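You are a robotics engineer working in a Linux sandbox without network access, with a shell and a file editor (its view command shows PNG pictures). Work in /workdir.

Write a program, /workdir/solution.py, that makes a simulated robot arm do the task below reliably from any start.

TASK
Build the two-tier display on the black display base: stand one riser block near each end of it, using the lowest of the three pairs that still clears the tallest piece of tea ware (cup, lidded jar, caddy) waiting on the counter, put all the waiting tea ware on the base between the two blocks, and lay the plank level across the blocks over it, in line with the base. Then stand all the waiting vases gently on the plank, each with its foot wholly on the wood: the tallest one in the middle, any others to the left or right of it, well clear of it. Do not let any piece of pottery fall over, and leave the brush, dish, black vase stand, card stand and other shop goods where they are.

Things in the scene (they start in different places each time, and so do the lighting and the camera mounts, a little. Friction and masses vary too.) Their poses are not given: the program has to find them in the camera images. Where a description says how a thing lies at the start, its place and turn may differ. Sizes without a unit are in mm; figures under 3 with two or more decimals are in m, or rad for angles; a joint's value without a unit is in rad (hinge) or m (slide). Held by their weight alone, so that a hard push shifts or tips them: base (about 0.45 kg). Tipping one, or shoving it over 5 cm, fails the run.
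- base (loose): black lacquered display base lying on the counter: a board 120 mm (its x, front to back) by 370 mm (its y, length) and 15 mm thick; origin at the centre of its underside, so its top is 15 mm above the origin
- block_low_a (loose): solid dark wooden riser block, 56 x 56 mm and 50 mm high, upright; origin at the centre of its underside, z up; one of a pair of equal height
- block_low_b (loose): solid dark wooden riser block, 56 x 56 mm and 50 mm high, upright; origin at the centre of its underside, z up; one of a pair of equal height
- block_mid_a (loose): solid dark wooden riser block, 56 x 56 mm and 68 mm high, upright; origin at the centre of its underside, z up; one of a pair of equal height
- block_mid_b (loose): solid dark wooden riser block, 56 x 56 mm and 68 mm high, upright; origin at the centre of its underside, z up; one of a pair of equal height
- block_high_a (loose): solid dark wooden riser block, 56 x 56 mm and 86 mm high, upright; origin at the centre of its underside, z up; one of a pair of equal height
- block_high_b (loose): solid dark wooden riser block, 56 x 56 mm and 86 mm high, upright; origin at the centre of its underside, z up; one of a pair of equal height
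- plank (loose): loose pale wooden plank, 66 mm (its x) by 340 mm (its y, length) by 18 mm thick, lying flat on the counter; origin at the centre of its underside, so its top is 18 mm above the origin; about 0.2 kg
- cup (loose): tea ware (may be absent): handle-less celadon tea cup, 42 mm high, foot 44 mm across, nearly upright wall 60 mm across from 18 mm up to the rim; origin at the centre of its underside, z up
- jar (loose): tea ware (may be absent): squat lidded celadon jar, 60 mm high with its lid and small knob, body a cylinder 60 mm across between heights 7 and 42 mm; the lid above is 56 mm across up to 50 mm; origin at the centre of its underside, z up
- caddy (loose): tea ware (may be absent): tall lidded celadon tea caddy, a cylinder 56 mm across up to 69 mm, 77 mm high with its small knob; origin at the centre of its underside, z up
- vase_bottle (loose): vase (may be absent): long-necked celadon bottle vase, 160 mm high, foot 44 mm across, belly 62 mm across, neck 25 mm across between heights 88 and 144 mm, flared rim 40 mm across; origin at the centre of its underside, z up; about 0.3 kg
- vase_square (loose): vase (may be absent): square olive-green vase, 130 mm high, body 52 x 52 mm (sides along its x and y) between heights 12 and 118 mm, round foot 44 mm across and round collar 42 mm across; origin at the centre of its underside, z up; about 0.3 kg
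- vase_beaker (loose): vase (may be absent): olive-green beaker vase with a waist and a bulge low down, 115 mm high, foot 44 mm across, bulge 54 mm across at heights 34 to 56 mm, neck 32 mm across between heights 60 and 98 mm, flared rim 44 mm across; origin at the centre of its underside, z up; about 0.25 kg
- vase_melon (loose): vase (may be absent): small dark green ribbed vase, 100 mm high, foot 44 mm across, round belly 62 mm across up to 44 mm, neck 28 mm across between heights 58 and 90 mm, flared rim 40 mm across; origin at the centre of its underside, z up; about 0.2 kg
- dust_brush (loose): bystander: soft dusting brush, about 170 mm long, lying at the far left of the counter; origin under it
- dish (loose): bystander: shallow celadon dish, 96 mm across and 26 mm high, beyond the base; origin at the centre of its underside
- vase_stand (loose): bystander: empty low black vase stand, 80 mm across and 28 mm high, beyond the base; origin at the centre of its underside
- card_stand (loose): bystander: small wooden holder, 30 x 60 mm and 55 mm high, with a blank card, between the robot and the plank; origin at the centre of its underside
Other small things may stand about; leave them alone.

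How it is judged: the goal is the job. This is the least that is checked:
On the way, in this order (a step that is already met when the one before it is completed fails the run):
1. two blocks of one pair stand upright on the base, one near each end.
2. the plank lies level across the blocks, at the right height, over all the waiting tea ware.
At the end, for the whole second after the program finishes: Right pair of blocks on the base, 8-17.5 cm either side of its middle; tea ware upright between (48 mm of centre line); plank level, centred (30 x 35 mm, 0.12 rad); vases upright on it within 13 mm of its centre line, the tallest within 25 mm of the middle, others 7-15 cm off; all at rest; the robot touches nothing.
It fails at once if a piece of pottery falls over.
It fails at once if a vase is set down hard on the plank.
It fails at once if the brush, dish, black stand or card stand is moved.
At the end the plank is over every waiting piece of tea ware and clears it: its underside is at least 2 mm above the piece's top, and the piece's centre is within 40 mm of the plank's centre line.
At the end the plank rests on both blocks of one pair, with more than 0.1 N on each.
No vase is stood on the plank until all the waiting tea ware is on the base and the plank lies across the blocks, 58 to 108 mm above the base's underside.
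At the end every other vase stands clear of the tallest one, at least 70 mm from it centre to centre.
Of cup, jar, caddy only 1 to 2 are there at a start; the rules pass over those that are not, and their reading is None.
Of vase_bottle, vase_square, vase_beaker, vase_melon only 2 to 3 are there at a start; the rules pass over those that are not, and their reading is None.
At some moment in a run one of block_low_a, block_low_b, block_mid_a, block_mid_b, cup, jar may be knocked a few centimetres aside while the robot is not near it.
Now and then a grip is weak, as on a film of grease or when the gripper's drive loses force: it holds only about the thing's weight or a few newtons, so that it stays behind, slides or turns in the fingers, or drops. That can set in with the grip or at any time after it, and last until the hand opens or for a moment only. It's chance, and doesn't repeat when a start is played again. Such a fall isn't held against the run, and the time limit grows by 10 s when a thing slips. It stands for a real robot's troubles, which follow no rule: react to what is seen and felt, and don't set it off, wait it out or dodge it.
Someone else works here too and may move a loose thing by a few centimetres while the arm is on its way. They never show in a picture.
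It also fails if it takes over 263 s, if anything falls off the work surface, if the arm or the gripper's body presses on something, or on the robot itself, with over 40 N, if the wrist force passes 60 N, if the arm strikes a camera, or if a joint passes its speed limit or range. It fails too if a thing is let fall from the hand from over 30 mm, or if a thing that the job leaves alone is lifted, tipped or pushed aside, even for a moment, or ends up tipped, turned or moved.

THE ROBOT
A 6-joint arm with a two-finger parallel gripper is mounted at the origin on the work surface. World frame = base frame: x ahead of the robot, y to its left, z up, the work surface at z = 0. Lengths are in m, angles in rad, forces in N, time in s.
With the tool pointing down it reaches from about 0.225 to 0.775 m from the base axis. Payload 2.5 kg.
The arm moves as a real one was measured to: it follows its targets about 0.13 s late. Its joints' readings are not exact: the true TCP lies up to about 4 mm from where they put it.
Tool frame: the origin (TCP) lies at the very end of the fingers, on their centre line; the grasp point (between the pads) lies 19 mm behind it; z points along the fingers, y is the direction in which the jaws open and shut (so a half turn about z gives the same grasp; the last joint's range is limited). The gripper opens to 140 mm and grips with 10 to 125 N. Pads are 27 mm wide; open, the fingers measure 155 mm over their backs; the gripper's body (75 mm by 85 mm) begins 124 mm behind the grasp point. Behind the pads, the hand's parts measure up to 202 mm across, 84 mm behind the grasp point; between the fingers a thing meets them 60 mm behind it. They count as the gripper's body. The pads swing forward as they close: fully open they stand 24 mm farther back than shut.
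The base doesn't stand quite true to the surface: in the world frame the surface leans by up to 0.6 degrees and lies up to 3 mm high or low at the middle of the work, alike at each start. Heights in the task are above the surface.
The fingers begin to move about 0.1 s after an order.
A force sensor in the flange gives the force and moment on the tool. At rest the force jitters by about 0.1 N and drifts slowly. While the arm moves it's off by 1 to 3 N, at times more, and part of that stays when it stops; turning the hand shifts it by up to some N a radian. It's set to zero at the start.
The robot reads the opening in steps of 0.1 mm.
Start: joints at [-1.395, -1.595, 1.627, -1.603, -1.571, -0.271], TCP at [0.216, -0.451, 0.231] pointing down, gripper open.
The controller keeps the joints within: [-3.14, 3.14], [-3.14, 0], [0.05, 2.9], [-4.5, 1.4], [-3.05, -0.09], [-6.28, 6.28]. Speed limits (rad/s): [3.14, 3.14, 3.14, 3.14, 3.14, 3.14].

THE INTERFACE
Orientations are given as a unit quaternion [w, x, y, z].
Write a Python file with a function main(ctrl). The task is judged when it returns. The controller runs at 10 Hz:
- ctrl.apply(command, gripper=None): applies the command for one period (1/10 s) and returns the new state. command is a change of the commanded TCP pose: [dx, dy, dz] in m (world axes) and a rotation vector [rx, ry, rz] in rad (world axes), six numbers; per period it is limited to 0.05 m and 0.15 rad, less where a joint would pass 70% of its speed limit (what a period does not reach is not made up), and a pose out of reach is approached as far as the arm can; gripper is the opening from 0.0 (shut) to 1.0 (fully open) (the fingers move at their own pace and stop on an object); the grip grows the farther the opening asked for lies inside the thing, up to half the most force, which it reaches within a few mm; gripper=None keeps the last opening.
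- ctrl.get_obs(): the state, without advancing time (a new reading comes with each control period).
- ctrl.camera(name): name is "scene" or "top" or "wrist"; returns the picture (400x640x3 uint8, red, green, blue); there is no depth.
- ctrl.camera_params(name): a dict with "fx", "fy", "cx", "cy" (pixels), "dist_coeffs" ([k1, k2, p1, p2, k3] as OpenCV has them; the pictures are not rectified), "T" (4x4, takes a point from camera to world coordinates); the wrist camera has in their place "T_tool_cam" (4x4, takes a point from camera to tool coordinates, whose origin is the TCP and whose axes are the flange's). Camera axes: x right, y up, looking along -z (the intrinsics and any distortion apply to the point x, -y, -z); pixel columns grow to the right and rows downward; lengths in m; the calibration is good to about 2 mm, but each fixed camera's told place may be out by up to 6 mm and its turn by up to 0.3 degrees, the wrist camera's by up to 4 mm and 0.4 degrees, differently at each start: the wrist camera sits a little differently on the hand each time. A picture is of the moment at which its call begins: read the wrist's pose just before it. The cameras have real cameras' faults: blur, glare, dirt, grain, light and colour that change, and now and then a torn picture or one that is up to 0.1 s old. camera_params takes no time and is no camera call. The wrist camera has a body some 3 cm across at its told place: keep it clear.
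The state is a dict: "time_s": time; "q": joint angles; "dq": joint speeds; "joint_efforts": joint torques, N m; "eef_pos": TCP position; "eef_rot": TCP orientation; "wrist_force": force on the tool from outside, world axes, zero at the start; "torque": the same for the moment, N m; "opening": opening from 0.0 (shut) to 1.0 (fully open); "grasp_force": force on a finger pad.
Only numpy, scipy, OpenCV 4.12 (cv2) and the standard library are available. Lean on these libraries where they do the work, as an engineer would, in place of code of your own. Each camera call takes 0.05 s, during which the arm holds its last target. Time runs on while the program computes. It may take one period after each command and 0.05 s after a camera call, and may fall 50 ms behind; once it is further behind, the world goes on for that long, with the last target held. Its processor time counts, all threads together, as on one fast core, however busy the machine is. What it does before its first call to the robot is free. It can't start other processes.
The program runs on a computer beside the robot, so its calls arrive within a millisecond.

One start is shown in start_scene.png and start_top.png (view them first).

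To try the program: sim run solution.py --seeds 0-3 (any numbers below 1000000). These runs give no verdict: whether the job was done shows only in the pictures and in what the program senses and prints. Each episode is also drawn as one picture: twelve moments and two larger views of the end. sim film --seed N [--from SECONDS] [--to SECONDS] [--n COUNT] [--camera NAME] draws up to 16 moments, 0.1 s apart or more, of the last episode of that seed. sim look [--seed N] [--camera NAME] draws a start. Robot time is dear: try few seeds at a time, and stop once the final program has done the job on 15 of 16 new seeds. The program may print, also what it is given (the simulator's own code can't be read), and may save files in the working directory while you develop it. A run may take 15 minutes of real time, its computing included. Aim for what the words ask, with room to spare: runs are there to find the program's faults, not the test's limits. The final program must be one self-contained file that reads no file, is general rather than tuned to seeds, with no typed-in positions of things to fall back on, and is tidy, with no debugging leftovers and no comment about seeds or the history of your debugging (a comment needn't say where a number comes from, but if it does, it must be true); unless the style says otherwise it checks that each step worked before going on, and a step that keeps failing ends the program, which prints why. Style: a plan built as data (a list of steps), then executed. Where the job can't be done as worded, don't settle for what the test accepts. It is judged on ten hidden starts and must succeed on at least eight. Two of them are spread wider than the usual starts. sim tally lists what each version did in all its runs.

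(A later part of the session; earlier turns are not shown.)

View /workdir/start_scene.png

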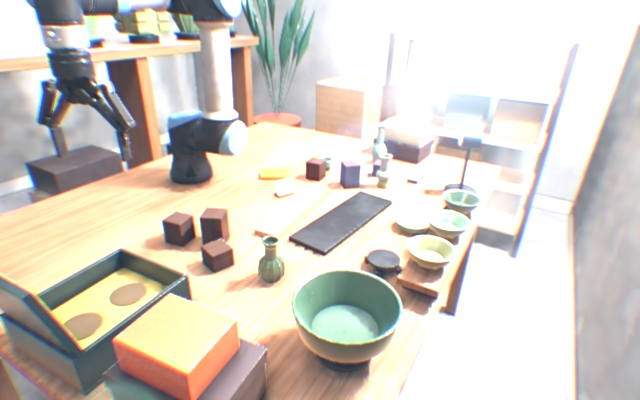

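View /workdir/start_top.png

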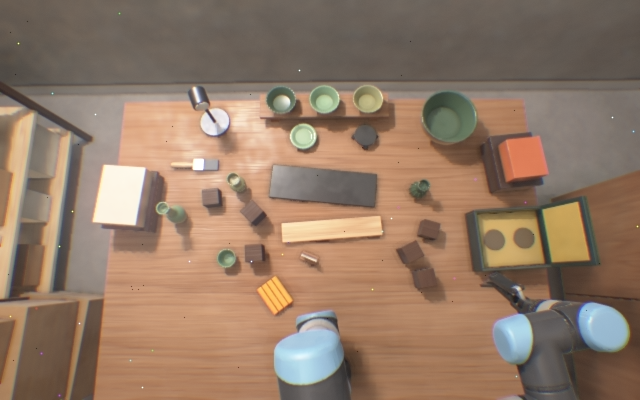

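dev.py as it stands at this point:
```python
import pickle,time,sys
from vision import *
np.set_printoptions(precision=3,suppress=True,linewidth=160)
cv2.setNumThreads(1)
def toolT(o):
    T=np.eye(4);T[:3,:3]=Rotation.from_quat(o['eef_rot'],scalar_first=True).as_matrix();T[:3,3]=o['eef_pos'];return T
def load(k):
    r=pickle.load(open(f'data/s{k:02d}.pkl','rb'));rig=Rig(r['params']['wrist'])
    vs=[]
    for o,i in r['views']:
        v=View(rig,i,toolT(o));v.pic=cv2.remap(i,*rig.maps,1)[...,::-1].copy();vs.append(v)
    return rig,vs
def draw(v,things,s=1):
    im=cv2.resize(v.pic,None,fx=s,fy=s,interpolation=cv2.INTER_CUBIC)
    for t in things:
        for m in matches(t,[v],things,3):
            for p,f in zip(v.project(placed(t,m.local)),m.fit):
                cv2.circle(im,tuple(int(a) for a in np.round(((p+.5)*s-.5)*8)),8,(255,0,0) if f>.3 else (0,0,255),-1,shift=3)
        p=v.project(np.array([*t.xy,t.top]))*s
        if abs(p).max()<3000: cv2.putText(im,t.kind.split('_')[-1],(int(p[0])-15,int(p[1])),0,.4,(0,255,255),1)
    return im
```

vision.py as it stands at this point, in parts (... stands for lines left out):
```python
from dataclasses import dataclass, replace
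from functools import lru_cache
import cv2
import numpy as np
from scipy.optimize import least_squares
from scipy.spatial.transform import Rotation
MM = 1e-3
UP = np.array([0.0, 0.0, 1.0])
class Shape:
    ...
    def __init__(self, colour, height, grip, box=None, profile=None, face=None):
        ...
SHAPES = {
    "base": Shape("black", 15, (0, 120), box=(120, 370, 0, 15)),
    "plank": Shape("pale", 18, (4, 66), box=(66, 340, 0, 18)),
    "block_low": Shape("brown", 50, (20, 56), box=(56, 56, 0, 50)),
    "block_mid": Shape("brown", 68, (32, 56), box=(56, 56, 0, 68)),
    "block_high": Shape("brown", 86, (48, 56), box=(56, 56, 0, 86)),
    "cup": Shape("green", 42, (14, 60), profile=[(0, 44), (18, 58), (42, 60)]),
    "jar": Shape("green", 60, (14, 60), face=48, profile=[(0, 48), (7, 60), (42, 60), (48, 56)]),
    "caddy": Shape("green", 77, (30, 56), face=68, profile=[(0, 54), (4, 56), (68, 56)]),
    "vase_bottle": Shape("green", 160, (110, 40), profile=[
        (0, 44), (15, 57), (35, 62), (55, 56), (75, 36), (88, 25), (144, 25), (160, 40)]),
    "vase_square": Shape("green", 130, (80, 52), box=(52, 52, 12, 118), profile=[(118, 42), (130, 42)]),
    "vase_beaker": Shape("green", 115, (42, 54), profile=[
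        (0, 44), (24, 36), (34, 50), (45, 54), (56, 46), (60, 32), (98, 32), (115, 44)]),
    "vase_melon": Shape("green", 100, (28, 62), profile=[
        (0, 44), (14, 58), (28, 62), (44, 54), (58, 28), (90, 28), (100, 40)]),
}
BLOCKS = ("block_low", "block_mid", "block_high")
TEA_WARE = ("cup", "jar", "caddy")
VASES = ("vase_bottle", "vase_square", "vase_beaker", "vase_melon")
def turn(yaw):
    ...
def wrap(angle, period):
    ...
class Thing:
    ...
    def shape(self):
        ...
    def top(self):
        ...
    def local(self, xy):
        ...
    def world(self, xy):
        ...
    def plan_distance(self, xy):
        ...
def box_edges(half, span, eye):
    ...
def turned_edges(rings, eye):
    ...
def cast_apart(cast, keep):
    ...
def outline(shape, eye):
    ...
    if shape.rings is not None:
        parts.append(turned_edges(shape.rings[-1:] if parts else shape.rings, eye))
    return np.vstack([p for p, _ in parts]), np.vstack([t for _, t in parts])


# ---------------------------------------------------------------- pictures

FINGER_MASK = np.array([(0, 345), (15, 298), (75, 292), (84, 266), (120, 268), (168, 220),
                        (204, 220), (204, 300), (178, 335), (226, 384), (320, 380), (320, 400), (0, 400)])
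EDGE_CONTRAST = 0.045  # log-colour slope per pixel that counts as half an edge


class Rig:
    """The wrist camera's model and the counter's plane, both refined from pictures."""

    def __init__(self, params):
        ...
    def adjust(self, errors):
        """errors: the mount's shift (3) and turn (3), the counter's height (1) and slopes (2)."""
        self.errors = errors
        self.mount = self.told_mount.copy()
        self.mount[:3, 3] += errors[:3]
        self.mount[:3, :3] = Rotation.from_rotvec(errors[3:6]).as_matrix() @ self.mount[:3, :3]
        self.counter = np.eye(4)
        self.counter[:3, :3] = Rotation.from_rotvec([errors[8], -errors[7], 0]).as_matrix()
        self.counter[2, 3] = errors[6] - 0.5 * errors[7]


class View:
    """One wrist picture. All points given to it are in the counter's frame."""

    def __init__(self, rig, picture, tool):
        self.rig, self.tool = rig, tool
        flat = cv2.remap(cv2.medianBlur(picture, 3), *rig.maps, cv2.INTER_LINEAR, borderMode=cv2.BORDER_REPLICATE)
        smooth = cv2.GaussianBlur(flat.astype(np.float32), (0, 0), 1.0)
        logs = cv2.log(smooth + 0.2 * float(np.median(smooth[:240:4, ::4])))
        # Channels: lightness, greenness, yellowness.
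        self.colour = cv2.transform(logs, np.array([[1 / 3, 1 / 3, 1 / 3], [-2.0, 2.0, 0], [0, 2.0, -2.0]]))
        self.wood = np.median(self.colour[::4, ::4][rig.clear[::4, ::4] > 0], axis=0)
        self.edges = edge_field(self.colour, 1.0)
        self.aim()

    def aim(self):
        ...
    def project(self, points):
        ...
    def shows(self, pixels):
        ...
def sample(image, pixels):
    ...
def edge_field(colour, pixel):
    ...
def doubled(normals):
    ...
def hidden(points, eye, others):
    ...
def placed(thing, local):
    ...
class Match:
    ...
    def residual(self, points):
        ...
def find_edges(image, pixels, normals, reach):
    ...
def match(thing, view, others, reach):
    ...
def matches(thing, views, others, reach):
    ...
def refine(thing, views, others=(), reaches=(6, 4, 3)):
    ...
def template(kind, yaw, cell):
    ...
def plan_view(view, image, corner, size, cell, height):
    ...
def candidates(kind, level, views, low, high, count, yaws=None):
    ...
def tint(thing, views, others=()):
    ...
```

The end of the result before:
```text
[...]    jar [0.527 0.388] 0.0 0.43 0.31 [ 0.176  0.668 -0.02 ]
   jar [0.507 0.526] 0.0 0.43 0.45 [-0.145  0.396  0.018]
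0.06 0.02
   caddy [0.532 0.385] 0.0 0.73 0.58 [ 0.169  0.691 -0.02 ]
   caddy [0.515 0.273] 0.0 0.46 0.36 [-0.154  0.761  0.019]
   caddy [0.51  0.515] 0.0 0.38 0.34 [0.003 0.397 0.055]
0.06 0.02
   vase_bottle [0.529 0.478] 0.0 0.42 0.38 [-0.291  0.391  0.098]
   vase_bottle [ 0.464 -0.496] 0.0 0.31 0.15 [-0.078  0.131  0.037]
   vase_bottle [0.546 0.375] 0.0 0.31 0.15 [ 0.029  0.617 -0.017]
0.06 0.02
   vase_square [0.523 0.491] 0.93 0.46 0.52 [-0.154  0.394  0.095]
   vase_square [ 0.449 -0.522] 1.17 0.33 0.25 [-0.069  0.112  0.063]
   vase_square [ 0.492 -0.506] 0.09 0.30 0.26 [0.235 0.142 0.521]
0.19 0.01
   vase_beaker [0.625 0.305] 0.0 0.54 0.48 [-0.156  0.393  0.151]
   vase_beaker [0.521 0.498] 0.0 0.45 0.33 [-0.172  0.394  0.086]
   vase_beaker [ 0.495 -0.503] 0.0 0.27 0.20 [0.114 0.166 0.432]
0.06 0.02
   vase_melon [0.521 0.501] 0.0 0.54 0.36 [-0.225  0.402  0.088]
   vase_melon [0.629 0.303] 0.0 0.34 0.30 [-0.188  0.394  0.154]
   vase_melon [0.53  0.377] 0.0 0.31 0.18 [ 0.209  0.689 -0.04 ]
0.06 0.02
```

```bash
cd /workdir; cat > t2.py <<'E'
from dev import *
out=[]
for k in (0,1,2,5,6,10):
    rig,vs=load(k)
    im=np.mean([v.pic for v in vs],axis=0); im=(255*(im/im.max())**.6).astype(np.uint8)
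    im[rig.clear==0,2]=np.minimum(im[rig.clear==0,2],200)+30
    s=3
    im=cv2.resize(im,None,fx=s,fy=s,interpolation=cv2.INTER_CUBIC)
    P=rig.K@np.linalg.inv(rig.mount)[:3]
    for sy in(-1,1):
      for x in(-.0135,.0135):
        for y in (.07,.0775):
          for z in(-.024,-.089):
            h=P@[x,sy*y,z,1];p=(h[:2]/h[2]+.5)*s-.5
            cv2.circle(im,(int(p[0]),int(p[1])),2,(0,255,0),-1)
    out.append(im[200*s:]); print(rig.mount[:3,3])
cv2.imwrite('m1.png',np.vstack(out[:4]))
E
python3 t2.py
```

View /workdir/m1.png

```text
[ 0.08   0.002 -0.224]
[ 0.08   0.002 -0.224]
[ 0.08   0.002 -0.224]
[ 0.08   0.002 -0.224]
[ 0.08   0.002 -0.224]
[ 0.08   0.002 -0.224]
```

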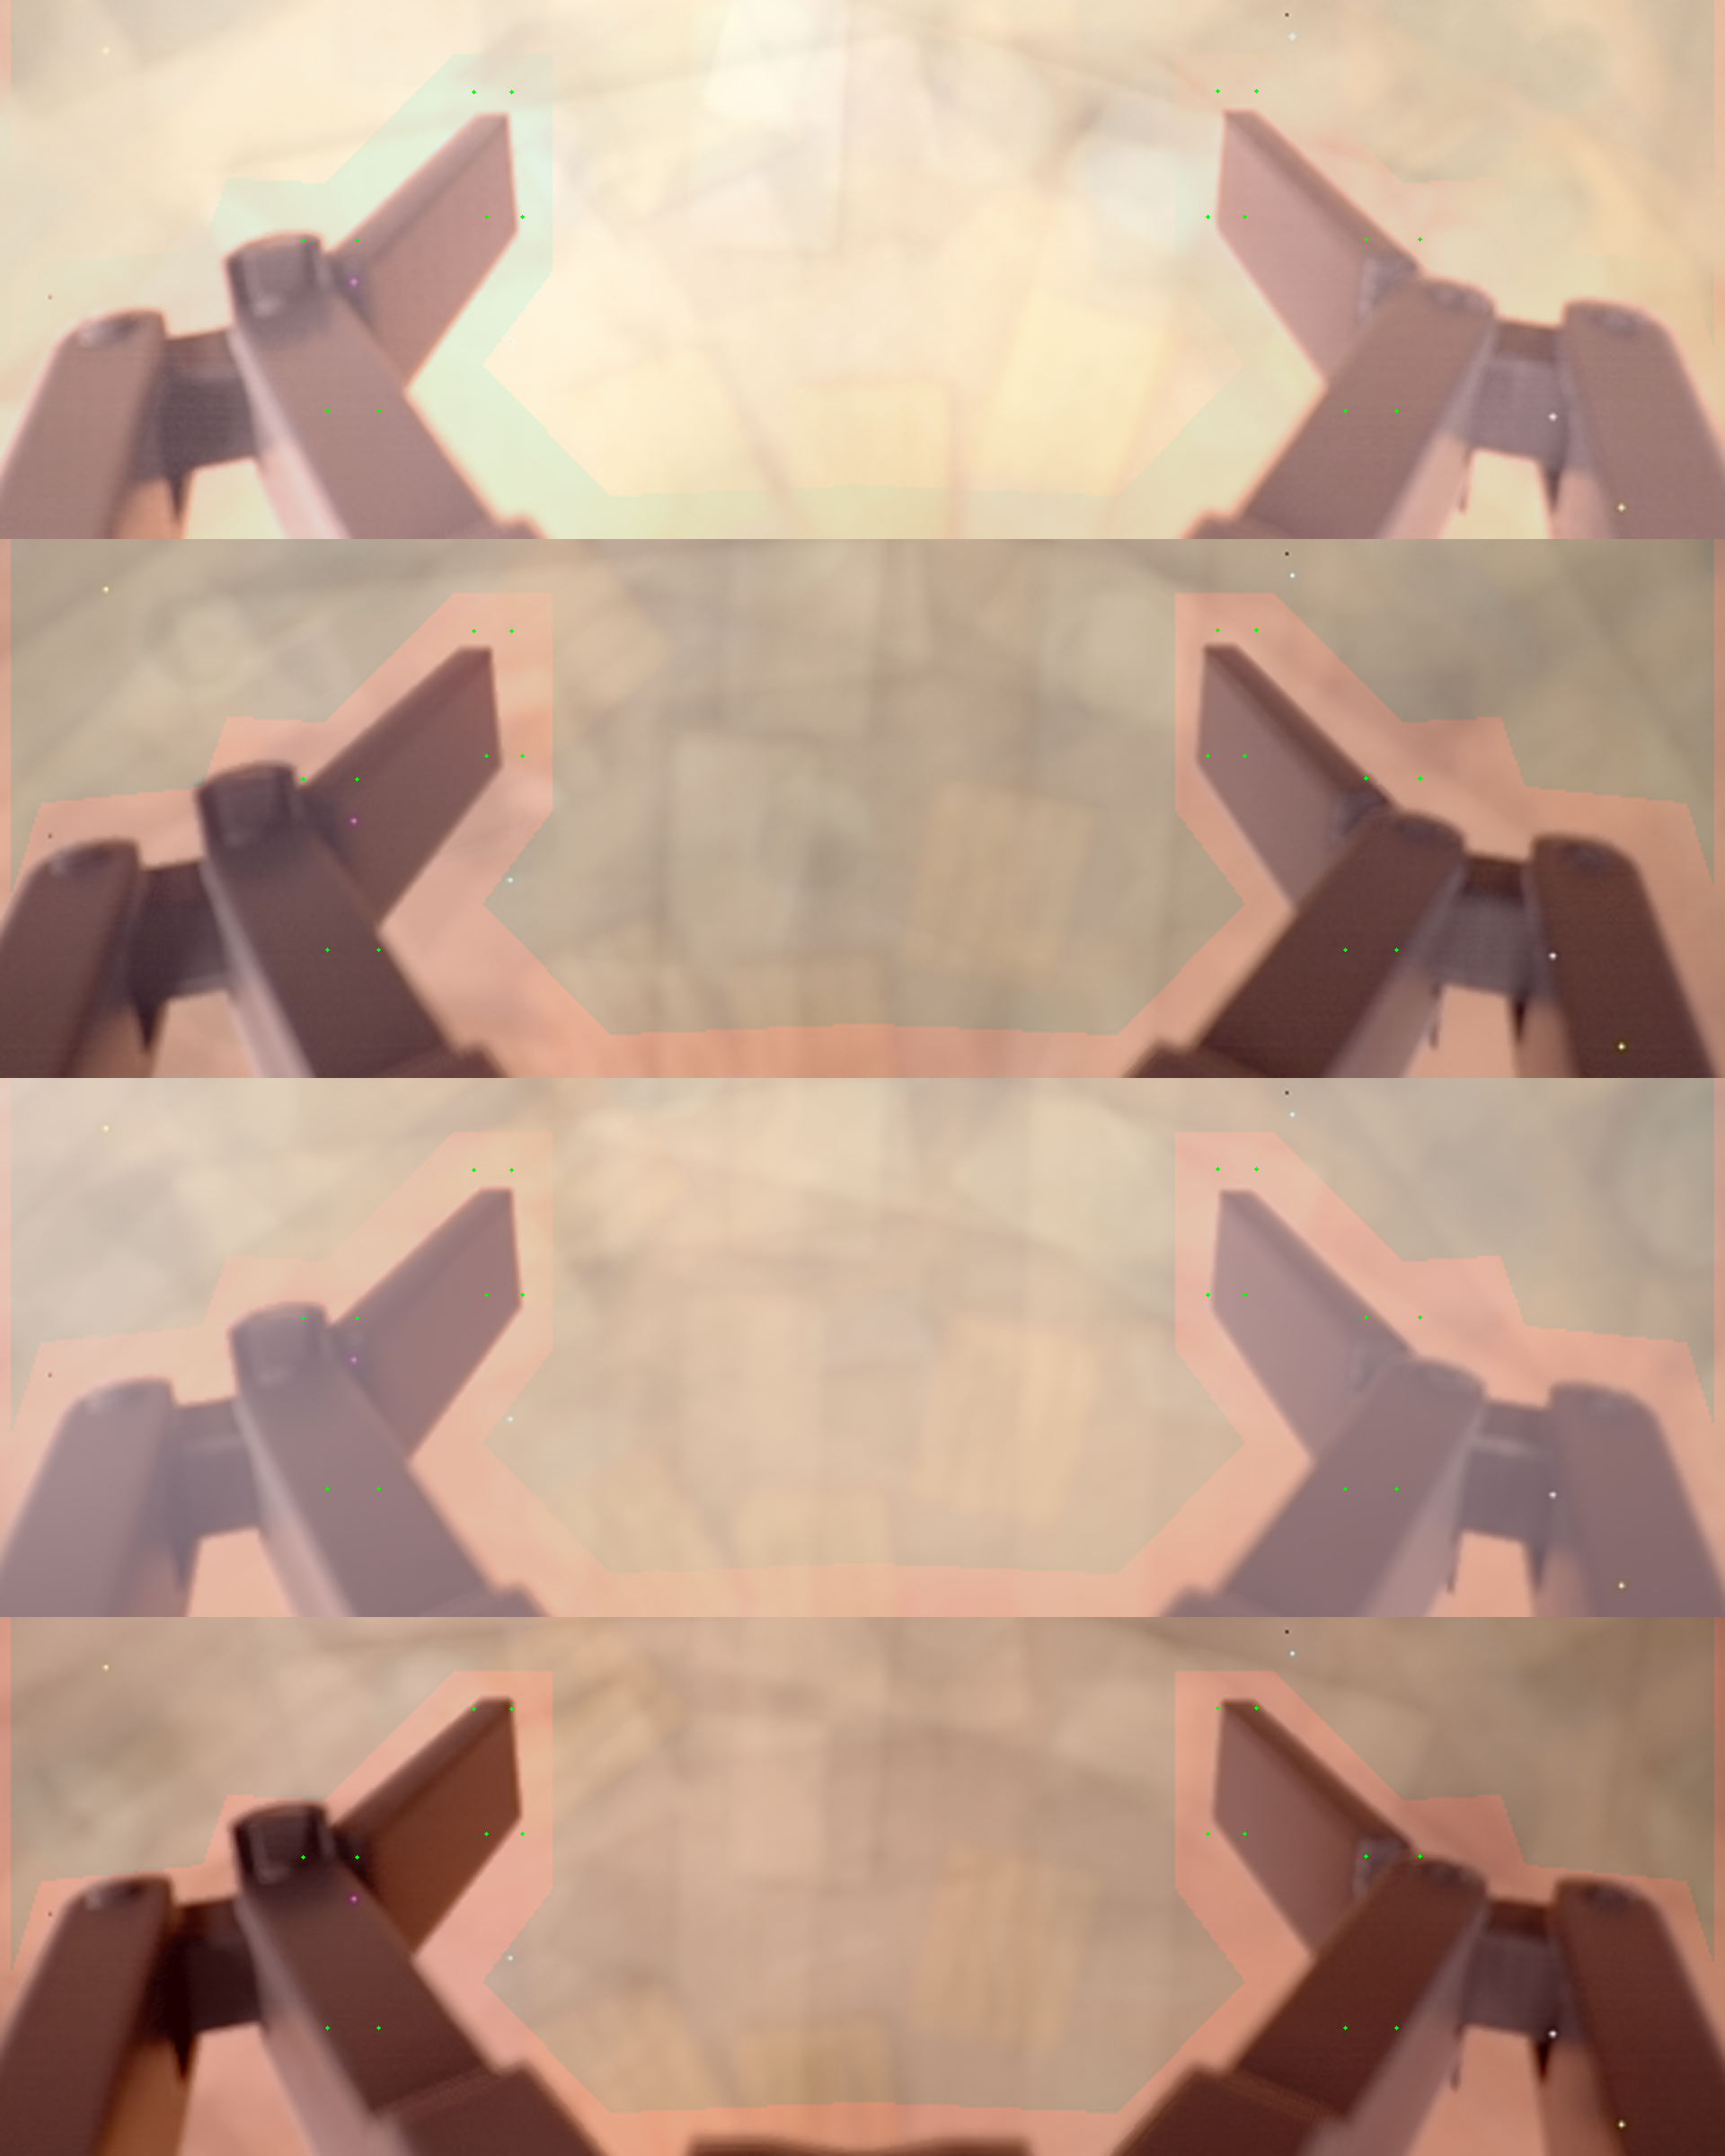

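```bash
cd /workdir; cat >> vision.py <<'E'


def has_its_colour(thing, views, others=()):
    colour = tint(thing, views, others)
    if colour is None:
        return False
    light, green, yellow = colour
    return {"green": green > 0.2 and yellow > -0.75 * green and yellow < green,
            "brown": green < 0.27 and yellow < -0.05 and light < 0.25,
            "black": green > 0.15 and yellow < -0.15,
            "pale": light > 0 and green < 0.35}[thing.shape.colour]


def silhouette(thing, view):
    """Convex pixel polygons that together cover the thing."""
    shape, pieces = thing.shape, []
    if shape.half is not None:
        pieces.append(np.array([(x * shape.half[0], y * shape.half[1], z)
                                for x in (-1, 1) for y in (-1, 1) for z in shape.span]))
    if shape.rings is not None:
        angles = np.arange(20) * np.pi / 10
        z, r = shape.rings.T[..., None]
        rings = np.stack(np.broadcast_arrays(r * np.cos(angles), r * np.sin(angles), z), axis=-1)
        pieces += list(np.concatenate([rings[:-1], rings[1:]], axis=1))
    return [cv2.convexHull(np.round(view.project(placed(thing, p)).clip(-3000, 3000)).astype(np.int32)) for p in pieces]


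def cover(things, view):
    mask = np.zeros((400, 640), np.uint8)
    for thing in things:
        for polygon in silhouette(thing, view):
            cv2.fillConvexPoly(mask, polygon, 1)
    return mask


def glaze_explained(thing, views):
    """Green pixels under the thing's silhouette less other pixels under it, summed over the views."""
    return sum(float(view.glaze[cover([thing], view) > 0].sum()) for view in views)


def pad_edges():
    """Tool-frame points and directions on the outline of the fully open pads."""
    front, inner, outer, tip = 13.2, 70.0, 77.2, -24.0
    lines = [((-10, inner, tip), (10, inner, tip)), ((front, outer, tip - 4), (front, outer, tip - 40)),
             ((-front, inner, tip - 4), (-front, inner, tip - 40)), ((front, 72, tip), (front, 75, tip))]
    lines = np.array(lines) * MM
    lines = np.vstack([lines, lines * [1, -1, 1]])
    points = np.linspace(lines[:, 0], lines[:, 1], 8).reshape(-1, 3)
    along = lines[:, 1] - lines[:, 0]
    return points, np.tile(along / np.linalg.norm(along, axis=1, keepdims=True), (8, 1))


def calibrate(rig, views, things):
    """Bundle adjustment of the camera's mount, the counter's plane and the things' poses."""
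    pads, along = pad_edges()
    pixels = rig.project(pads)
    normals = (rig.project(pads + MM * along) - pixels)[:, ::-1] * [1, -1]
    normals /= np.linalg.norm(normals, axis=1, keepdims=True)
    field = np.mean([view.edges for view in views], axis=0)
    shifts = np.mgrid[-14:15, -14:15].reshape(2, -1).T
    power = (sample(field, pixels + shifts[:, None]) * doubled(normals)).sum(axis=-1)
    shift = shifts[np.sqrt(power.clip(0)).sum(axis=1).argmax()]
    pads_found, pads_weight, _ = find_edges(field, pixels + shift, normals, 4)
    spread = np.array([2.5 * MM] * 3 + [0.004] * 3 + [3 * MM, 0.007, 0.007])
    found = [matches(thing, views, things, 4) for thing in things]

    def residuals(x):
        rig.adjust(x[:9] * spread)
        for view in views:
            view.aim()
        out = [0.7 * x[:9], pads_weight * ((rig.project(pads) - pads_found) * normals).sum(axis=1)]
        for thing, pose, its in zip(things, x[9:].reshape(-1, 3), found):
            thing.xy, thing.yaw = pose[:2] * MM, pose[2] * 0.02 * bool(thing.shape.symmetry)
            out += [m.weight * m.residual(placed(thing, m.local)) for m in its]
        return np.concatenate(out)

    start = np.concatenate([rig.errors / spread] + [[*t.xy / MM, t.yaw / 0.02] for t in things])
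    sizes = [sum(len(m.local) for m in its) for its in found]
    owner = np.repeat(np.arange(-1, len(things)), [9 + len(pads)] + sizes)
    pattern = np.c_[np.ones((len(owner), 9)), owner[:, None] == np.repeat(np.arange(len(things)), 3)]
    residuals(least_squares(residuals, start, loss="soft_l1", f_scale=0.7, jac_sparsity=pattern, max_nfev=8).x)


def overlaps(a, b):
    return a.top > b.level + MM and b.top > a.level + MM and (
        a.plan_distance(b.xy) < b.shape.radius - 8 * MM or b.plan_distance(a.xy) < a.shape.radius - 8 * MM)


WORK_AREA = (0.1, -0.66), (0.78, 0.66)
SEEN = 0.3


def find_all(kinds, views, count, others):
    found = [refine(c, views, others) for kind in kinds for c in candidates(kind, 0.0, views, *WORK_AREA, count)
             if 0.2 < np.linalg.norm(c.xy) < 0.79 and not any(overlaps(c, o) for o in others)
             and has_its_colour(c, views)]
    return sorted(found, key=lambda t: -t.score)


def best_near(kind, xy, level, views, others, reach):
    found = [refine(c, views, others) for c in candidates(kind, level, views, xy - reach, xy + reach, 2)]
    return max(found, key=lambda t: t.score, default=None)


def identify(site, kinds, views, others):
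    """Tries each kind at the site and keeps the one that explains the pictures best."""
    views = [v for v in views if match(site, v, (), 3)]
    trials = [t for t in (best_near(k, site.xy, 0.0, views, others, 0.03) for k in kinds) if t]
    merit = np.array([t.score for t in trials])
    if site.shape.colour == "green":
        explained = np.array([glaze_explained(t, views) for t in trials])
        print('    ',site.xy,' '.join('%s %.2f %.2f'%(t.kind[-6:],t.score,e/explained.max()) for t,e in zip(trials,explained)))
        merit += 0.6 * explained / max(explained.max(), 1.0)
    else: print('    ',site.xy,merit)
    return trials[merit.argmax()]


def read_scene(rig, views):
    things = find_all(["base"], views, 3, [])[:1]
    things += find_all(["plank"], views, 4, things)[:1]
    calibrate(rig, views, things)
    for kinds, count in ((BLOCKS, 8), (TEA_WARE + VASES, 5)):
        for site in find_all(kinds, views, count, things):
            if site.score > 0.22 and not any(overlaps(site, t) for t in things):
                things.append(identify(site, kinds, views, things))
    calibrate(rig, views, things)
    for thing in things:
        refine(thing, views, things, (3,))
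    return things
E
python3 - <<'E'
s=open('/workdir/vision.py').read()
s=s.replace("""errors[6] - 0.5 * errors[7]
""","""errors[6] - 0.5 * errors[7]

    def project(self, tool_points):
        h = (tool_points - self.mount[:3, 3]) @ self.mount[:3, :3] @ self.K.T
        return h[:, :2] / h[:, 2:]
""")
s=s.replace("""        self.edges = edge""","""        _, green, yellow = cv2.split(self.colour - self.wood)
        self.glaze = np.clip(np.minimum(green - 0.24, yellow + 0.75 * green) / 0.1, -1, 1) * rig.clear
        self.edges = edge""")
s=s.replace("""[(0, 345), (15, 298), (75, 292), (84, 266), (120, 268), (168, 220),
                        (204, 220), (204, 300), (178, 335), (226, 384), (320, 380), (320, 400), (0, 400)]""","""[(0, 325), (15, 295), (62, 290), (70, 264), (116, 264), (164, 222), (202, 222),
                        (204, 298), (178, 335), (226, 382), (320, 380), (320, 400), (0, 400)]""")
open('/workdir/vision.py','w').write(s)
E
cat > t3.py <<'E'
from dev import *
for k in map(int,sys.argv[1:]):
    rig,vs=load(k);print('seed',k);t=time.time()
    th=read_scene(rig,vs);print('  time %.1f'%(time.time()-t),rig.errors*1e3)
    for c in th: print('  ',c.kind,c.xy,round(c.yaw,2),'%.2f'%c.score,tint(c,vs,th))
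    pickle.dump((rig.errors,th),open(f'data/r{k}.res','wb'))
    ims=[draw(v,th) for v in vs[:9]]
    cv2.imwrite(f'o{k}.png',np.vstack([np.hstack(ims[i:i+3]) for i in (0,3,6)]))
E
export OMP_NUM_THREADS=1 OPENBLAS_NUM_THREADS=1; python3 t3.py 0 1 2 3 4 5 6 7 8 9 10 11
```

```text
seed 0
     [0.413 0.453] [0.37  0.57  0.337]
     [0.334 0.307] [0.271 0.526 0.241]
     [ 0.429 -0.307] [0.3   0.328 0.513]
     [0.417 0.264] [0.186 0.273 0.47 ]
     [0.534 0.403] [0.444 0.29  0.182]
     [ 0.465 -0.395] [0.395 0.192 0.206]
     [ 0.749 -0.169] [0.286 0.259 0.3  ]
     [ 0.6   -0.325] cup 0.39 0.48 jar 0.26 0.35 caddy 0.30 0.41 bottle 0.50 1.00 square 0.14 -0.71 beaker 0.16 0.45 _melon 0.19 0.06
     [0.586 0.277] cup 0.29 0.73 jar 0.30 0.62 caddy 0.27 0.75 bottle 0.15 -1.15 square 0.17 -0.45 beaker 0.25 0.91 _melon 0.43 1.00
  time 4.4 [ 3.328 -1.308  3.495 -5.    -1.295  1.582 -3.437  0.895 -1.885]
   base [0.65  0.017] 0.12 0.75 [-0.319  0.198 -0.365]
   plank [0.46  0.025] 3.09 0.56 [ 0.185  0.212 -0.355]
   block_mid [0.414 0.454] 0.66 0.58 [-0.217 -0.221 -0.137]
   block_mid [0.335 0.308] 1.01 0.54 [-0.182 -0.182 -0.186]
   block_high [ 0.431 -0.307] 0.55 0.55 [-0.062 -0.12  -0.244]
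   block_high [0.419 0.265] 1.46 0.49 [-0.246 -0.178 -0.184]
   block_low [0.536 0.404] 1.06 0.48 [-0.252 -0.201 -0.142]
   block_low [ 0.466 -0.396] 0.89 0.43 [-0.208 -0.218 -0.142]
   block_high [ 0.751 -0.169] 0.68 0.30 [-0.449  0.169 -0.383]
   vase_bottle [ 0.603 -0.325] 0.0 0.49 [-0.036  0.428 -0.039]
   vase_melon [0.587 0.278] 0.0 0.44 [-0.391  0.397 -0.071]
seed 1
     [ 0.411 -0.313] [0.422 0.605 0.356]
     [0.413 0.329] [0.577 0.329 0.265]
     [0.413 0.145] [0.209 0.276 0.547]
     [0.522 0.421] [0.346 0.541 0.366]
     [ 0.517 -0.353] [0.337 0.344 0.508]
     [ 0.512 -0.216] [0.498 0.322 0.184]
     [0.366 0.236] cup 0.57 1.00 jar 0.54 0.90 caddy 0.30 0.79 bottle 0.16 -0.08 square 0.20 0.16 beaker 0.19 0.55 _melon 0.18 0.36
     [0.387 0.473] cup 0.48 0.71 jar 0.39 0.54 caddy 0.40 0.63 bottle 0.44 1.00 square 0.23 0.49 beaker 0.33 0.69 _melon 0.37 0.68
     [ 0.607 -0.295] cup 0.33 0.73 jar 0.34 0.67 caddy 0.28 0.70 bottle 0.18 0.19 square 0.20 0.09 beaker 0.29 0.94 _melon 0.41 1.00
  time 4.6 [ 2.288  3.136  2.631 -2.666  1.185  2.328 -4.583 -2.244  2.599]
   base [ 0.658 -0.049] -0.0 0.79 [-0.3    0.472 -0.482]
   plank [0.504 0.046] 3.05 0.59 [0.614 0.018 0.023]
   block_mid [ 0.412 -0.314] 1.32 0.62 [-0.368  0.116 -0.346]
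   block_low [0.414 0.329] 0.58 0.59 [-0.309  0.075 -0.324]
   block_high [0.414 0.146] 0.1 0.57 [-0.144  0.092 -0.328]
   block_mid [0.524 0.421] 0.62 0.54 [-0.24   0.085 -0.288]
   block_high [ 0.518 -0.355] 1.23 0.52 [-0.372  0.101 -0.307]
   block_low [ 0.512 -0.217] 1.44 0.53 [-0.3    0.09  -0.329]
   cup [0.367 0.236] 0.0 0.59 [-0.199  0.824 -0.06 ]
   vase_bottle [0.39  0.471] 0.0 0.43 [-0.347  0.792 -0.036]
   vase_melon [ 0.607 -0.296] 0.0 0.41 [-0.433  0.745 -0.134]
seed 2
     [0.38  0.415] [0.351 0.508 0.368]
     [ 0.424 -0.24 ] [0.295 0.317 0.436]
     [ 0.483 -0.318] [0.319 0.377 0.251]
     [ 0.313 -0.342] [0.372 0.14  0.112]
     [ 0.428 -0.396] [0.222 0.198 0.29 ]
     [0.465 0.371] cup 0.64 1.00 jar 0.57 0.99 caddy 0.36 0.95 bottle 0.15 0.03 square 0.14 -0.32 beaker 0.16 -0.63 _melon 0.28 0.81
     [ 0.554 -0.365] cup 0.47 0.59 jar 0.36 0.55 caddy 0.33 0.63 bottle 0.54 1.00 square 0.21 0.62 beaker 0.18 0.64 _melon 0.17 0.47
     [0.526 0.294] cup 0.35 0.78 jar 0.27 0.72 caddy 0.27 0.88 bottle 0.17 0.35 square 0.13 0.14 beaker 0.31 0.96 _melon 0.36 1.00
     [ 0.417 -0.556] cup 0.31 1.00 jar 0.23 1.25 caddy 0.24 1.58 bottle 0.08 1.77 square 0.16 2.73 beaker 0.11 1.50 _melon 0.13 1.58
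     [0.76  0.147] cup 0.24 0.68 jar 0.14 0.55 caddy 0.18 1.00 bottle 0.17 0.72 square 0.09 0.10 beaker 0.06 0.29 _melon 0.14 0.89
  time 4.5 [ 3.625 -0.31   2.024  0.941 -0.7   -3.003 -3.33   7.593 -2.82 ]
   base [0.632 0.041] 3.08 0.62 [-0.304  0.455 -0.415]
   plank [0.496 0.055] 3.09 0.65 [ 0.424  0.219 -0.056]
   block_mid [0.38  0.415] 0.95 0.51 [-0.207  0.063 -0.225]
   block_high [ 0.424 -0.24 ] 1.07 0.46 [-0.205  0.049 -0.253]
   block_mid [ 0.483 -0.319] 0.94 0.41 [-0.268  0.043 -0.249]
   block_low [ 0.312 -0.343] 0.47 0.42 [-0.24   0.05  -0.244]
   block_high [ 0.428 -0.397] 0.06 0.32 [-0.27   0.037 -0.236]
   cup [0.466 0.372] 0.0 0.65 [-0.126  0.757 -0.059]
   vase_bottle [ 0.556 -0.366] 0.0 0.56 [-0.171  0.679 -0.039]
   vase_melon [0.528 0.295] 0.0 0.37 [-0.266  0.654 -0.266]
   cup [ 0.417 -0.559] 0.0 0.32 [-0.282  0.198 -0.111]
   caddy [0.771 0.163] 0.0 0.19 [ 0.146  0.719 -0.027]
seed 3
     [0.365 0.214] [0.526 0.246 0.221]
     [0.491 0.313] [0.21  0.334 0.524]
     [ 0.396 -0.39 ] [0.281 0.39  0.497]
     [0.306 0.334] [0.335 0.481 0.299]
     [ 0.565 -0.394] [0.292 0.461 0.277]
     [0.552 0.416] [0.363 0.239 0.21 ]
     [ 0.377 -0.26 ] cup 0.63 1.00 jar 0.55 0.93 caddy 0.36 0.89 bottle 0.17 0.39 square 0.15 0.27 beaker 0.15 0.62 _melon 0.21 0.61
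     [0.363 0.433] cup 0.45 0.96 jar 0.51 0.95 caddy 0.61 1.00 bottle 0.33 0.90 square 0.24 0.76 beaker 0.32 0.88 _melon 0.21 0.68
     [0.446 0.492] cup 0.22 -1.45 jar 0.21 -0.22 caddy 0.23 0.60 bottle 0.25 -0.97 square 0.51 1.00 beaker 0.35 0.92 _melon 0.25 0.03
     [0.657 0.29 ] cup 0.34 0.47 jar 0.24 0.37 caddy 0.24 0.52 bottle 0.21 0.34 square 0.20 0.20 beaker 0.42 1.00 _melon 0.31 0.71
     [ 0.618 -0.301] cup 0.27 0.84 jar 0.27 0.68 caddy 0.25 0.51 bottle 0.21 0.26 square 0.17 -0.11 beaker 0.32 1.00 _melon 0.41 0.99
  time 4.8 [ 0.121 -0.4    4.192 -4.122  1.768 -0.743 -3.914  2.698  1.437]
   base [0.645 0.042] 0.03 0.78 [-0.341  0.479 -0.483]
   plank [ 0.474 -0.012] 3.06 0.60 [0.478 0.144 0.026]
   block_low [0.365 0.214] 1.17 0.53 [-0.298 -0.088 -0.185]
   block_high [0.492 0.314] 0.46 0.54 [-0.188 -0.038 -0.22 ]
   block_high [ 0.396 -0.392] 0.29 0.56 [-0.341 -0.068 -0.183]
   block_mid [0.306 0.334] -0.03 0.51 [-0.296 -0.076 -0.198]
   block_mid [ 0.566 -0.395] 0.87 0.48 [-0.314 -0.064 -0.187]
   block_low [0.553 0.417] 1.45 0.36 [-0.085  0.011 -0.253]
   cup [ 0.377 -0.26 ] 0.0 0.65 [-0.286  0.871 -0.013]
   caddy [0.364 0.433] 0.0 0.61 [ 0.197  0.793 -0.111]
   vase_square [0.447 0.492] 0.53 0.52 [-0.39   0.468  0.104]
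   vase_beaker [0.659 0.291] 0.0 0.44 [-0.197  0.465  0.108]
   vase_melon [ 0.619 -0.303] 0.0 0.42 [-0.651  0.721 -0.082]
seed 4
     [ 0.431 -0.241] [0.348 0.572 0.358]
     [0.424 0.248] [0.508 0.279 0.196]
     [ 0.576 -0.379] [0.211 0.293 0.489]
     [0.306 0.302] [0.431 0.477 0.38 ]
     [0.348 0.42 ] [0.432 0.309 0.233]
     [0.412 0.347] [0.245 0.265 0.411]
     [ 0.412 -0.423] cup 0.54 1.00 jar 0.64 0.93 caddy 0.45 0.89 bottle 0.27 0.57 square 0.20 -0.03 beaker 0.37 0.82 _melon 0.34 0.89
     [0.49  0.505] cup 0.27 -0.51 jar 0.29 0.89 caddy 0.28 1.00 bottle 0.38 -0.37 square 0.55 0.13 beaker 0.36 0.68 _melon 0.33 0.26
     [ 0.636 -0.27 ] cup 0.31 0.57 jar 0.25 0.44 caddy 0.20 0.49 bottle 0.13 -0.01 square 0.21 0.20 beaker 0.45 1.00 _melon 0.34 0.76
  time 4.5 [-0.624  0.3   -0.391 -2.863  2.281  3.572 -4.87  -3.052 -0.283]
   base [0.655 0.059] 0.01 0.80 [-0.588  0.419 -0.429]
   plank [0.493 0.008] 0.09 0.65 [0.282 0.108 0.045]
   block_mid [ 0.431 -0.242] 0.08 0.58 [-0.345 -0.065 -0.196]
   block_low [0.423 0.248] 0.49 0.55 [-0.432  0.016 -0.252]
   block_high [ 0.576 -0.38 ] 0.55 0.50 [-0.268 -0.046 -0.198]
   block_mid [0.306 0.301] 1.19 0.53 [-0.358  0.099 -0.3  ]
   block_low [0.348 0.421] 1.33 0.50 [-0.252 -0.013 -0.21 ]
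   block_high [0.413 0.346] 0.57 0.41 [-0.364 -0.026 -0.228]
   jar [ 0.412 -0.424] 0.0 0.64 [ 0.097  0.729 -0.064]
   caddy [0.47  0.534] 0.0 0.31 [0.025 0.405 0.051]
   vase_beaker [ 0.635 -0.271] 0.0 0.46 [-0.33   0.409  0.171]
seed 5
     [ 0.494 -0.306] [0.427 0.628 0.312]
     [0.422 0.234] [0.418 0.626 0.421]
     [0.281 0.318] [0.323 0.468 0.584]
     [0.527 0.266] [0.282 0.313 0.532]
     [ 0.335 -0.327] [0.514 0.272 0.218]
     [ 0.453 -0.419] [0.494 0.378 0.172]
     [0.364 0.428] cup 0.57 1.00 jar 0.68 0.96 caddy 0.56 0.93 bottle 0.38 0.88 square 0.20 0.44 beaker 0.41 0.84 _melon 0.40 0.93
     [0.558 0.399] cup 0.42 0.88 jar 0.36 0.84 caddy 0.58 1.00 bottle 0.16 0.47 square 0.16 0.33 beaker 0.31 0.89 _melon 0.29 0.93
     [ 0.635 -0.292] cup 0.47 0.55 jar 0.34 0.51 caddy 0.38 0.60 bottle 0.49 1.00 square 0.16 -0.11 beaker 0.19 0.18 _melon 0.22 0.51
     [0.508 0.463] cup 0.39 -0.11 jar 0.37 -0.18 caddy 0.36 0.49 bottle 0.36 -0.19 square 0.27 0.00 beaker 0.49 0.14 _melon 0.32 1.00
     [0.64  0.294] cup 0.26 0.41 jar 0.26 0.30 caddy 0.24 0.50 bottle 0.20 0.38 square 0.45 1.00 beaker 0.30 0.69 _melon 0.26 0.66
     [ 0.417 -0.561] cup 0.36 1.98 jar 0.26 2.33 caddy 0.27 2.69 bottle 0.11 3.74 square 0.21 6.54 beaker 0.15 1.10 _melon 0.19 1.00
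  time 5.1 [-1.584 -0.989  0.629 -1.642 -1.281 -2.069 -3.556 -0.484 -0.335]
   base [ 0.667 -0.014] 3.12 0.81 [-0.527  0.507 -0.439]
   plank [0.5   0.006] 3.06 0.63 [0.47  0.21  0.033]
   block_mid [ 0.495 -0.306] 0.57 0.63 [-0.401 -0.058 -0.088]
   block_mid [0.423 0.234] 0.55 0.63 [-0.332 -0.013 -0.14 ]
   block_high [0.281 0.318] 1.42 0.59 [-0.338  0.027 -0.154]
   block_high [0.529 0.266] 1.47 0.55 [-0.323  0.002 -0.147]
   block_low [ 0.335 -0.326] 1.33 0.54 [-0.376 -0.053 -0.099]
   block_low [ 0.454 -0.419] 0.4 0.51 [-0.359 -0.036 -0.113]
   jar [0.364 0.428] 0.0 0.67 [ 0.213  0.819 -0.069]
   caddy [0.558 0.399] 0.0 0.66 [ 0.16   0.795 -0.052]
   vase_bottle [ 0.637 -0.291] 0.0 0.53 [-0.286  0.88   0.06 ]
   vase_melon [0.491 0.488] 0.0 0.28 [-0.363  0.579 -0.173]
   vase_square [0.641 0.296] -0.03 0.51 [-0.24   0.479  0.171]
   vase_melon [ 0.433 -0.537] 0.0 0.19 [-0.263  0.226  0.003]
seed 6
     [ 0.43  -0.391] [0.471 0.268 0.194]
     [ 0.414 -0.222] [0.26  0.454 0.328]
     [ 0.345 -0.316] [0.276 0.447 0.307]
     [0.389 0.228] [0.179 0.241 0.414]
     [ 0.497 -0.304] [0.172 0.209 0.408]
     [0.31  0.299] [0.374 0.266 0.192]
     [0.533 0.385] cup 0.40 0.81 jar 0.31 0.78 caddy 0.66 1.00 bottle 0.17 0.17 square 0.17 0.22 beaker 0.13 0.32 _melon 0.24 0.87
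     [0.519 0.27 ] cup 0.55 1.00 jar 0.52 0.93 caddy 0.36 0.88 bottle 0.13 -0.29 square 0.14 0.00 beaker 0.17 0.45 _melon 0.18 0.45
     [0.525 0.491] cup 0.32 -1.66 jar 0.34 0.90 caddy 0.34 1.00 bottle 0.38 -0.19 square 0.52 0.34 beaker 0.35 0.68 _melon 0.33 0.36
     [0.625 0.305] cup 0.33 0.48 jar 0.28 0.39 caddy 0.24 0.51 bottle 0.20 0.38 square 0.24 0.33 beaker 0.50 1.00 _melon 0.31 0.76
  time 4.8 [ 1.03  -0.849  4.724 -2.711  0.674  2.486 -3.401  6.372  3.076]
   base [ 0.66  -0.076] 3.12 0.72 [-0.485  0.419 -0.376]
   plank [ 0.518 -0.013] 3.11 0.62 [0.203 0.039 0.058]
   block_low [ 0.431 -0.391] 0.48 0.49 [-0.177  0.036 -0.178]
   block_mid [ 0.415 -0.222] 0.07 0.46 [-0.026  0.067 -0.202]
   block_mid [ 0.345 -0.316] 0.82 0.45 [-0.058  0.105 -0.219]
   block_high [0.39  0.228] 0.61 0.42 [-0.091  0.108 -0.221]
   block_high [ 0.497 -0.304] 0.4 0.41 [-0.13   0.037 -0.176]
   block_low [0.31  0.299] 0.93 0.37 [-0.033  0.151 -0.281]
   caddy [0.533 0.386] 0.0 0.70 [ 0.179  0.69  -0.02 ]
   cup [0.519 0.269] 0.0 0.57 [-0.17   0.746  0.023]
   caddy [0.513 0.515] 0.0 0.34 [0.038 0.396 0.058]
   vase_beaker [0.625 0.306] 0.0 0.54 [-0.164  0.391  0.152]
seed 7
     [0.389 0.229] [0.262 0.332 0.563]
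     [0.573 0.404] [0.551 0.24  0.18 ]
     [ 0.383 -0.246] [0.414 0.503 0.387]
     [0.452 0.375] [0.41  0.5   0.361]
     [ 0.31  -0.323] [0.239 0.299 0.383]
     [ 0.424 -0.098] [0.3   0.225 0.165]
     [ 0.414 -0.392] cup 0.68 1.00 jar 0.56 1.00 caddy 0.36 0.89 bottle 0.24 0.42 square 0.19 0.32 beaker 0.24 0.69 _melon 0.40 0.89
     [ 0.48  -0.311] cup 0.64 1.00 jar 0.64 0.98 caddy 0.45 0.93 bottle 0.18 0.46 square 0.15 0.34 beaker 0.19 0.70 _melon 0.32 0.90
     [0.437 0.479] cup 0.32 0.61 jar 0.27 0.66 caddy 0.28 0.57 bottle 0.25 0.30 square 0.54 1.00 beaker 0.33 0.75 _melon 0.24 0.63
     [ 0.585 -0.356] cup 0.35 0.54 jar 0.31 0.45 caddy 0.25 0.60 bottle 0.20 0.44 square 0.16 0.19 beaker 0.51 1.00 _melon 0.33 0.74
     [0.57  0.293] cup 0.28 0.74 jar 0.33 0.69 caddy 0.23 0.67 bottle 0.17 0.05 square 0.19 -0.03 beaker 0.29 0.95 _melon 0.36 1.00
  time 5.0 [ 0.796  1.68   3.06   0.329  2.32   3.092 -3.533 -2.681  0.254]
   base [0.622 0.051] 0.05 0.70 [-0.373  0.509 -0.43 ]
   plank [0.484 0.011] 0.02 0.59 [0.439 0.13  0.052]
   block_high [0.389 0.229] 0.32 0.57 [-0.263 -0.018 -0.157]
   block_low [0.575 0.405] 0.93 0.56 [-0.21  -0.02  -0.147]
   block_mid [ 0.384 -0.246] 1.41 0.52 [-0.275 -0.007 -0.18 ]
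   block_mid [0.453 0.376] 0.88 0.52 [-0.334 -0.065 -0.13 ]
   block_high [ 0.31  -0.323] 1.28 0.41 [-0.433 -0.09  -0.101]
   block_low [ 0.424 -0.099] -0.04 0.31 [ 0.127  0.045 -0.28 ]
   cup [ 0.414 -0.393] 0.0 0.71 [-0.212  0.882  0.002]
   cup [ 0.482 -0.311] 0.0 0.65 [ 0.131  0.773 -0.037]
   vase_square [0.438 0.479] 1.44 0.54 [-0.117  0.487  0.069]
   vase_beaker [ 0.587 -0.357] 0.0 0.52 [-0.257  0.463  0.135]
   vase_melon [0.571 0.294] 0.0 0.36 [-0.465  0.74  -0.127]
seed 8
     [ 0.38  -0.323] [0.373 0.449 0.591]
     [ 0.368 -0.229] [0.587 0.333 0.249]
     [0.407 0.266] [0.549 0.306 0.231]
     [ 0.494 -0.299] [0.333 0.522 0.403]
     [0.423 0.371] [0.368 0.428 0.488]
     [0.521 0.364] [0.388 0.498 0.283]
     [ 0.355 -0.424] cup 0.54 1.00 jar 0.54 0.88 caddy 0.43 0.96 bottle 0.22 0.56 square 0.15 0.01 beaker 0.21 0.36 _melon 0.26 0.79
     [0.602 0.298] cup 0.44 0.59 jar 0.29 0.53 caddy 0.33 0.64 bottle 0.50 1.00 square 0.11 0.04 beaker 0.16 0.23 _melon 0.23 0.63
     [0.434 0.519] cup 0.21 0.55 jar 0.19 -0.89 caddy 0.20 0.39 bottle 0.26 0.22 square 0.46 1.00 beaker 0.29 0.92 _melon 0.27 0.64
     [ 0.499 -0.506] cup 0.25 1.00 jar 0.26 0.77 caddy 0.18 0.58 bottle 0.17 -1.62 square 0.28 -1.06 beaker 0.21 0.27 _melon 0.16 -0.87
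  time 4.7 [ 1.912  2.388  3.032  4.013 -0.496 -4.719 -3.294  1.991  5.96 ]
   base [0.629 0.013] 3.1 0.78 [-0.36   0.435 -0.432]
   plank [0.475 0.016] 0.01 0.57 [ 0.412  0.182 -0.024]
   block_high [ 0.382 -0.323] -0.07 0.60 [-0.209 -0.058 -0.216]
   block_low [ 0.369 -0.23 ] 0.27 0.60 [-0.242 -0.086 -0.207]
   block_low [0.407 0.266] 0.23 0.56 [-0.151 -0.05  -0.24 ]
   block_mid [ 0.494 -0.3  ] 0.5 0.58 [-0.289 -0.094 -0.201]
   block_high [0.424 0.37 ] -0.03 0.52 [-0.262 -0.134 -0.182]
   block_mid [0.521 0.365] 0.71 0.51 [-0.338 -0.164 -0.149]
   cup [ 0.354 -0.425] 0.0 0.55 [-0.129  0.759 -0.048]
   vase_bottle [0.604 0.298] 0.0 0.50 [-0.117  0.737 -0.038]
   vase_square [0.434 0.519] 0.14 0.46 [-0.099  0.402  0.094]
   cup [ 0.481 -0.536] 0.0 0.28 [0.318 0.293 0.161]
seed 9
     [ 0.306 -0.3  ] [0.558 0.211 0.149]
     [ 0.497 -0.277] [0.528 0.34  0.193]
     [0.315 0.328] [0.228 0.322 0.514]
     [ 0.398 -0.425] [0.328 0.389 0.499]
     [0.514 0.297] [0.276 0.408 0.309]
     [0.345 0.432] [0.387 0.403 0.335]
     [0.416 0.242] cup 0.31 0.88 jar 0.38 0.87 caddy 0.60 1.00 bottle 0.14 0.13 square 0.19 0.52 beaker 0.30 0.90 _melon 0.24 0.82
     [0.513 0.416] cup 0.47 0.99 jar 0.44 0.92 caddy 0.33 1.00 bottle 0.19 -0.10 square 0.12 0.11 beaker 0.17 0.61 _melon 0.26 0.91
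     [ 0.606 -0.227] cup 0.24 0.42 jar 0.19 0.31 caddy 0.20 0.43 bottle 0.10 -0.09 square 0.18 -0.11 beaker 0.46 1.00 _melon 0.25 0.67
     [0.46  0.508] cup 0.35 0.62 jar 0.35 0.47 caddy 0.34 0.52 bottle 0.35 1.00 square 0.21 -0.27 beaker 0.24 0.57 _melon 0.32 0.39
  time 4.6 [ 0.863 -1.123  3.846 -0.033 -3.444  0.08  -4.477  5.27  -2.027]
   base [0.635 0.05 ] 3.13 0.69 [-0.452  0.424 -0.379]
   plank [ 0.457 -0.002] 0.05 0.60 [ 0.246 -0.018  0.055]
   block_low [ 0.306 -0.301] 0.7 0.56 [-0.327 -0.018 -0.218]
   block_low [ 0.498 -0.278] 0.45 0.55 [-0.339 -0.037 -0.206]
   block_high [0.316 0.33 ] 0.73 0.58 [-0.324 -0.082 -0.168]
   block_high [ 0.398 -0.426] 0.39 0.54 [-0.329 -0.017 -0.202]
   block_mid [0.514 0.299] 0.03 0.47 [-0.271 -0.037 -0.195]
   block_mid [0.346 0.433] 1.0 0.46 [-0.153  0.138 -0.323]
   caddy [0.417 0.243] 0.0 0.68 [ 0.103  0.672 -0.019]
   cup [0.514 0.417] 0.0 0.52 [-0.183  0.709 -0.068]
   vase_beaker [ 0.606 -0.227] 0.0 0.48 [-0.173  0.366  0.082]
   vase_bottle [0.461 0.506] 0.0 0.34 [-0.273  0.446 -0.042]
seed 10
     [0.283 0.322] [0.249 0.395 0.611]
     [0.387 0.42 ] [0.557 0.311 0.264]
     [ 0.472 -0.257] [0.307 0.5   0.309]
     [0.536 0.357] [0.495 0.356 0.267]
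     [ 0.427 -0.352] [0.315 0.494 0.271]
     [ 0.375 -0.237] [0.256 0.377 0.477]
     [ 0.295 -0.316] cup 0.52 1.00 jar 0.63 0.88 caddy 0.37 0.76 bottle 0.21 0.26 square 0.13 -0.23 beaker 0.18 0.32 _melon 0.13 0.36
     [0.421 0.235] cup 0.56 1.00 jar 0.56 0.92 caddy 0.33 0.86 bottle 0.21 -0.58 square 0.18 0.17 beaker 0.20 0.72 _melon 0.21 0.48
     [0.505 0.497] cup 0.23 -0.36 jar 0.25 -0.25 caddy 0.26 1.00 bottle 0.22 0.05 square 0.44 0.87 beaker 0.25 0.66 _melon 0.32 0.60
     [0.627 0.309] cup 0.27 0.76 jar 0.28 0.67 caddy 0.26 0.65 bottle 0.22 0.45 square 0.19 0.24 beaker 0.30 0.90 _melon 0.41 1.00
  time 4.6 [ 3.005  2.48   0.259 -4.866  0.097  2.235 -5.253 -1.978  0.863]
   base [0.61  0.005] 0.03 0.77 [-0.295  0.432 -0.407]
   plank [ 0.479 -0.02 ] 0.03 0.60 [0.361 0.243 0.111]
   block_high [0.283 0.323] 0.79 0.60 [-0.112  0.059 -0.26 ]
   block_low [0.388 0.42 ] 1.1 0.57 [-0.138  0.099 -0.291]
   block_mid [ 0.472 -0.257] -0.04 0.50 [-0.299  0.007 -0.229]
   block_low [0.536 0.358] 0.23 0.52 [-0.196  0.006 -0.235]
   block_mid [ 0.427 -0.352] 1.01 0.51 [-0.497 -0.02  -0.219]
   block_high [ 0.375 -0.237] 1.44 0.49 [-0.404  0.01  -0.238]
   jar [ 0.295 -0.316] 0.0 0.65 [ 0.07   0.713 -0.055]
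   cup [0.421 0.236] 0.0 0.61 [-0.105  0.785  0.021]
   vase_square [0.506 0.497] 0.39 0.44 [-0.084  0.383 -0.137]
   vase_melon [0.628 0.309] 0.0 0.41 [-0.541  0.728 -0.04 ]
seed 11
     [0.539 0.228] [0.208 0.263 0.544]
     [0.286 0.317] [0.537 0.323 0.24 ]
     [0.403 0.248] [0.535 0.349 0.249]
     [ 0.497 -0.28 ] [0.296 0.533 0.316]
     [ 0.361 -0.243] [0.265 0.352 0.513]
     [0.51 0.36] [0.366 0.504 0.276]
     [0.416 0.413] cup 0.45 0.88 jar 0.47 0.87 caddy 0.67 1.00 bottle 0.20 0.64 square 0.19 0.60 beaker 0.27 0.87 _melon 0.32 0.86
     [0.479 0.486] cup 0.31 0.50 jar 0.30 0.35 caddy 0.23 0.48 bottle 0.36 0.10 square 0.17 -0.19 beaker 0.56 1.00 _melon 0.39 0.78
     [ 0.568 -0.375] cup 0.30 0.47 jar 0.28 0.36 caddy 0.28 0.82 bottle 0.18 0.09 square 0.44 1.00 beaker 0.27 0.66 _melon 0.22 0.10
  time 4.5 [ 4.214 -0.147  1.139  3.752 -1.08  -0.285 -4.119 -0.809  2.542]
   base [ 0.653 -0.009] 3.03 0.82 [-0.473  0.437 -0.522]
   plank [ 0.512 -0.008] 3.06 0.60 [ 0.403  0.24  -0.091]
   block_high [0.54  0.228] 0.52 0.57 [-0.134  0.042 -0.31 ]
   block_low [0.285 0.317] 0.55 0.56 [-0.062  0.143 -0.389]
   block_low [0.403 0.248] 0.01 0.56 [-0.066  0.097 -0.374]
   block_mid [ 0.498 -0.281] 0.12 0.55 [-0.331  0.008 -0.282]
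   block_high [ 0.362 -0.244] 0.92 0.52 [-0.219  0.066 -0.339]
   block_mid [0.511 0.361] -0.0 0.53 [-0.415  0.05  -0.32 ]
   caddy [0.416 0.414] 0.0 0.71 [ 0.008  0.762 -0.168]
   vase_beaker [0.48  0.487] 0.0 0.53 [-0.267  0.424  0.066]
   vase_square [ 0.571 -0.375] 0.46 0.52 [-0.314  0.421  0.01 ]
```

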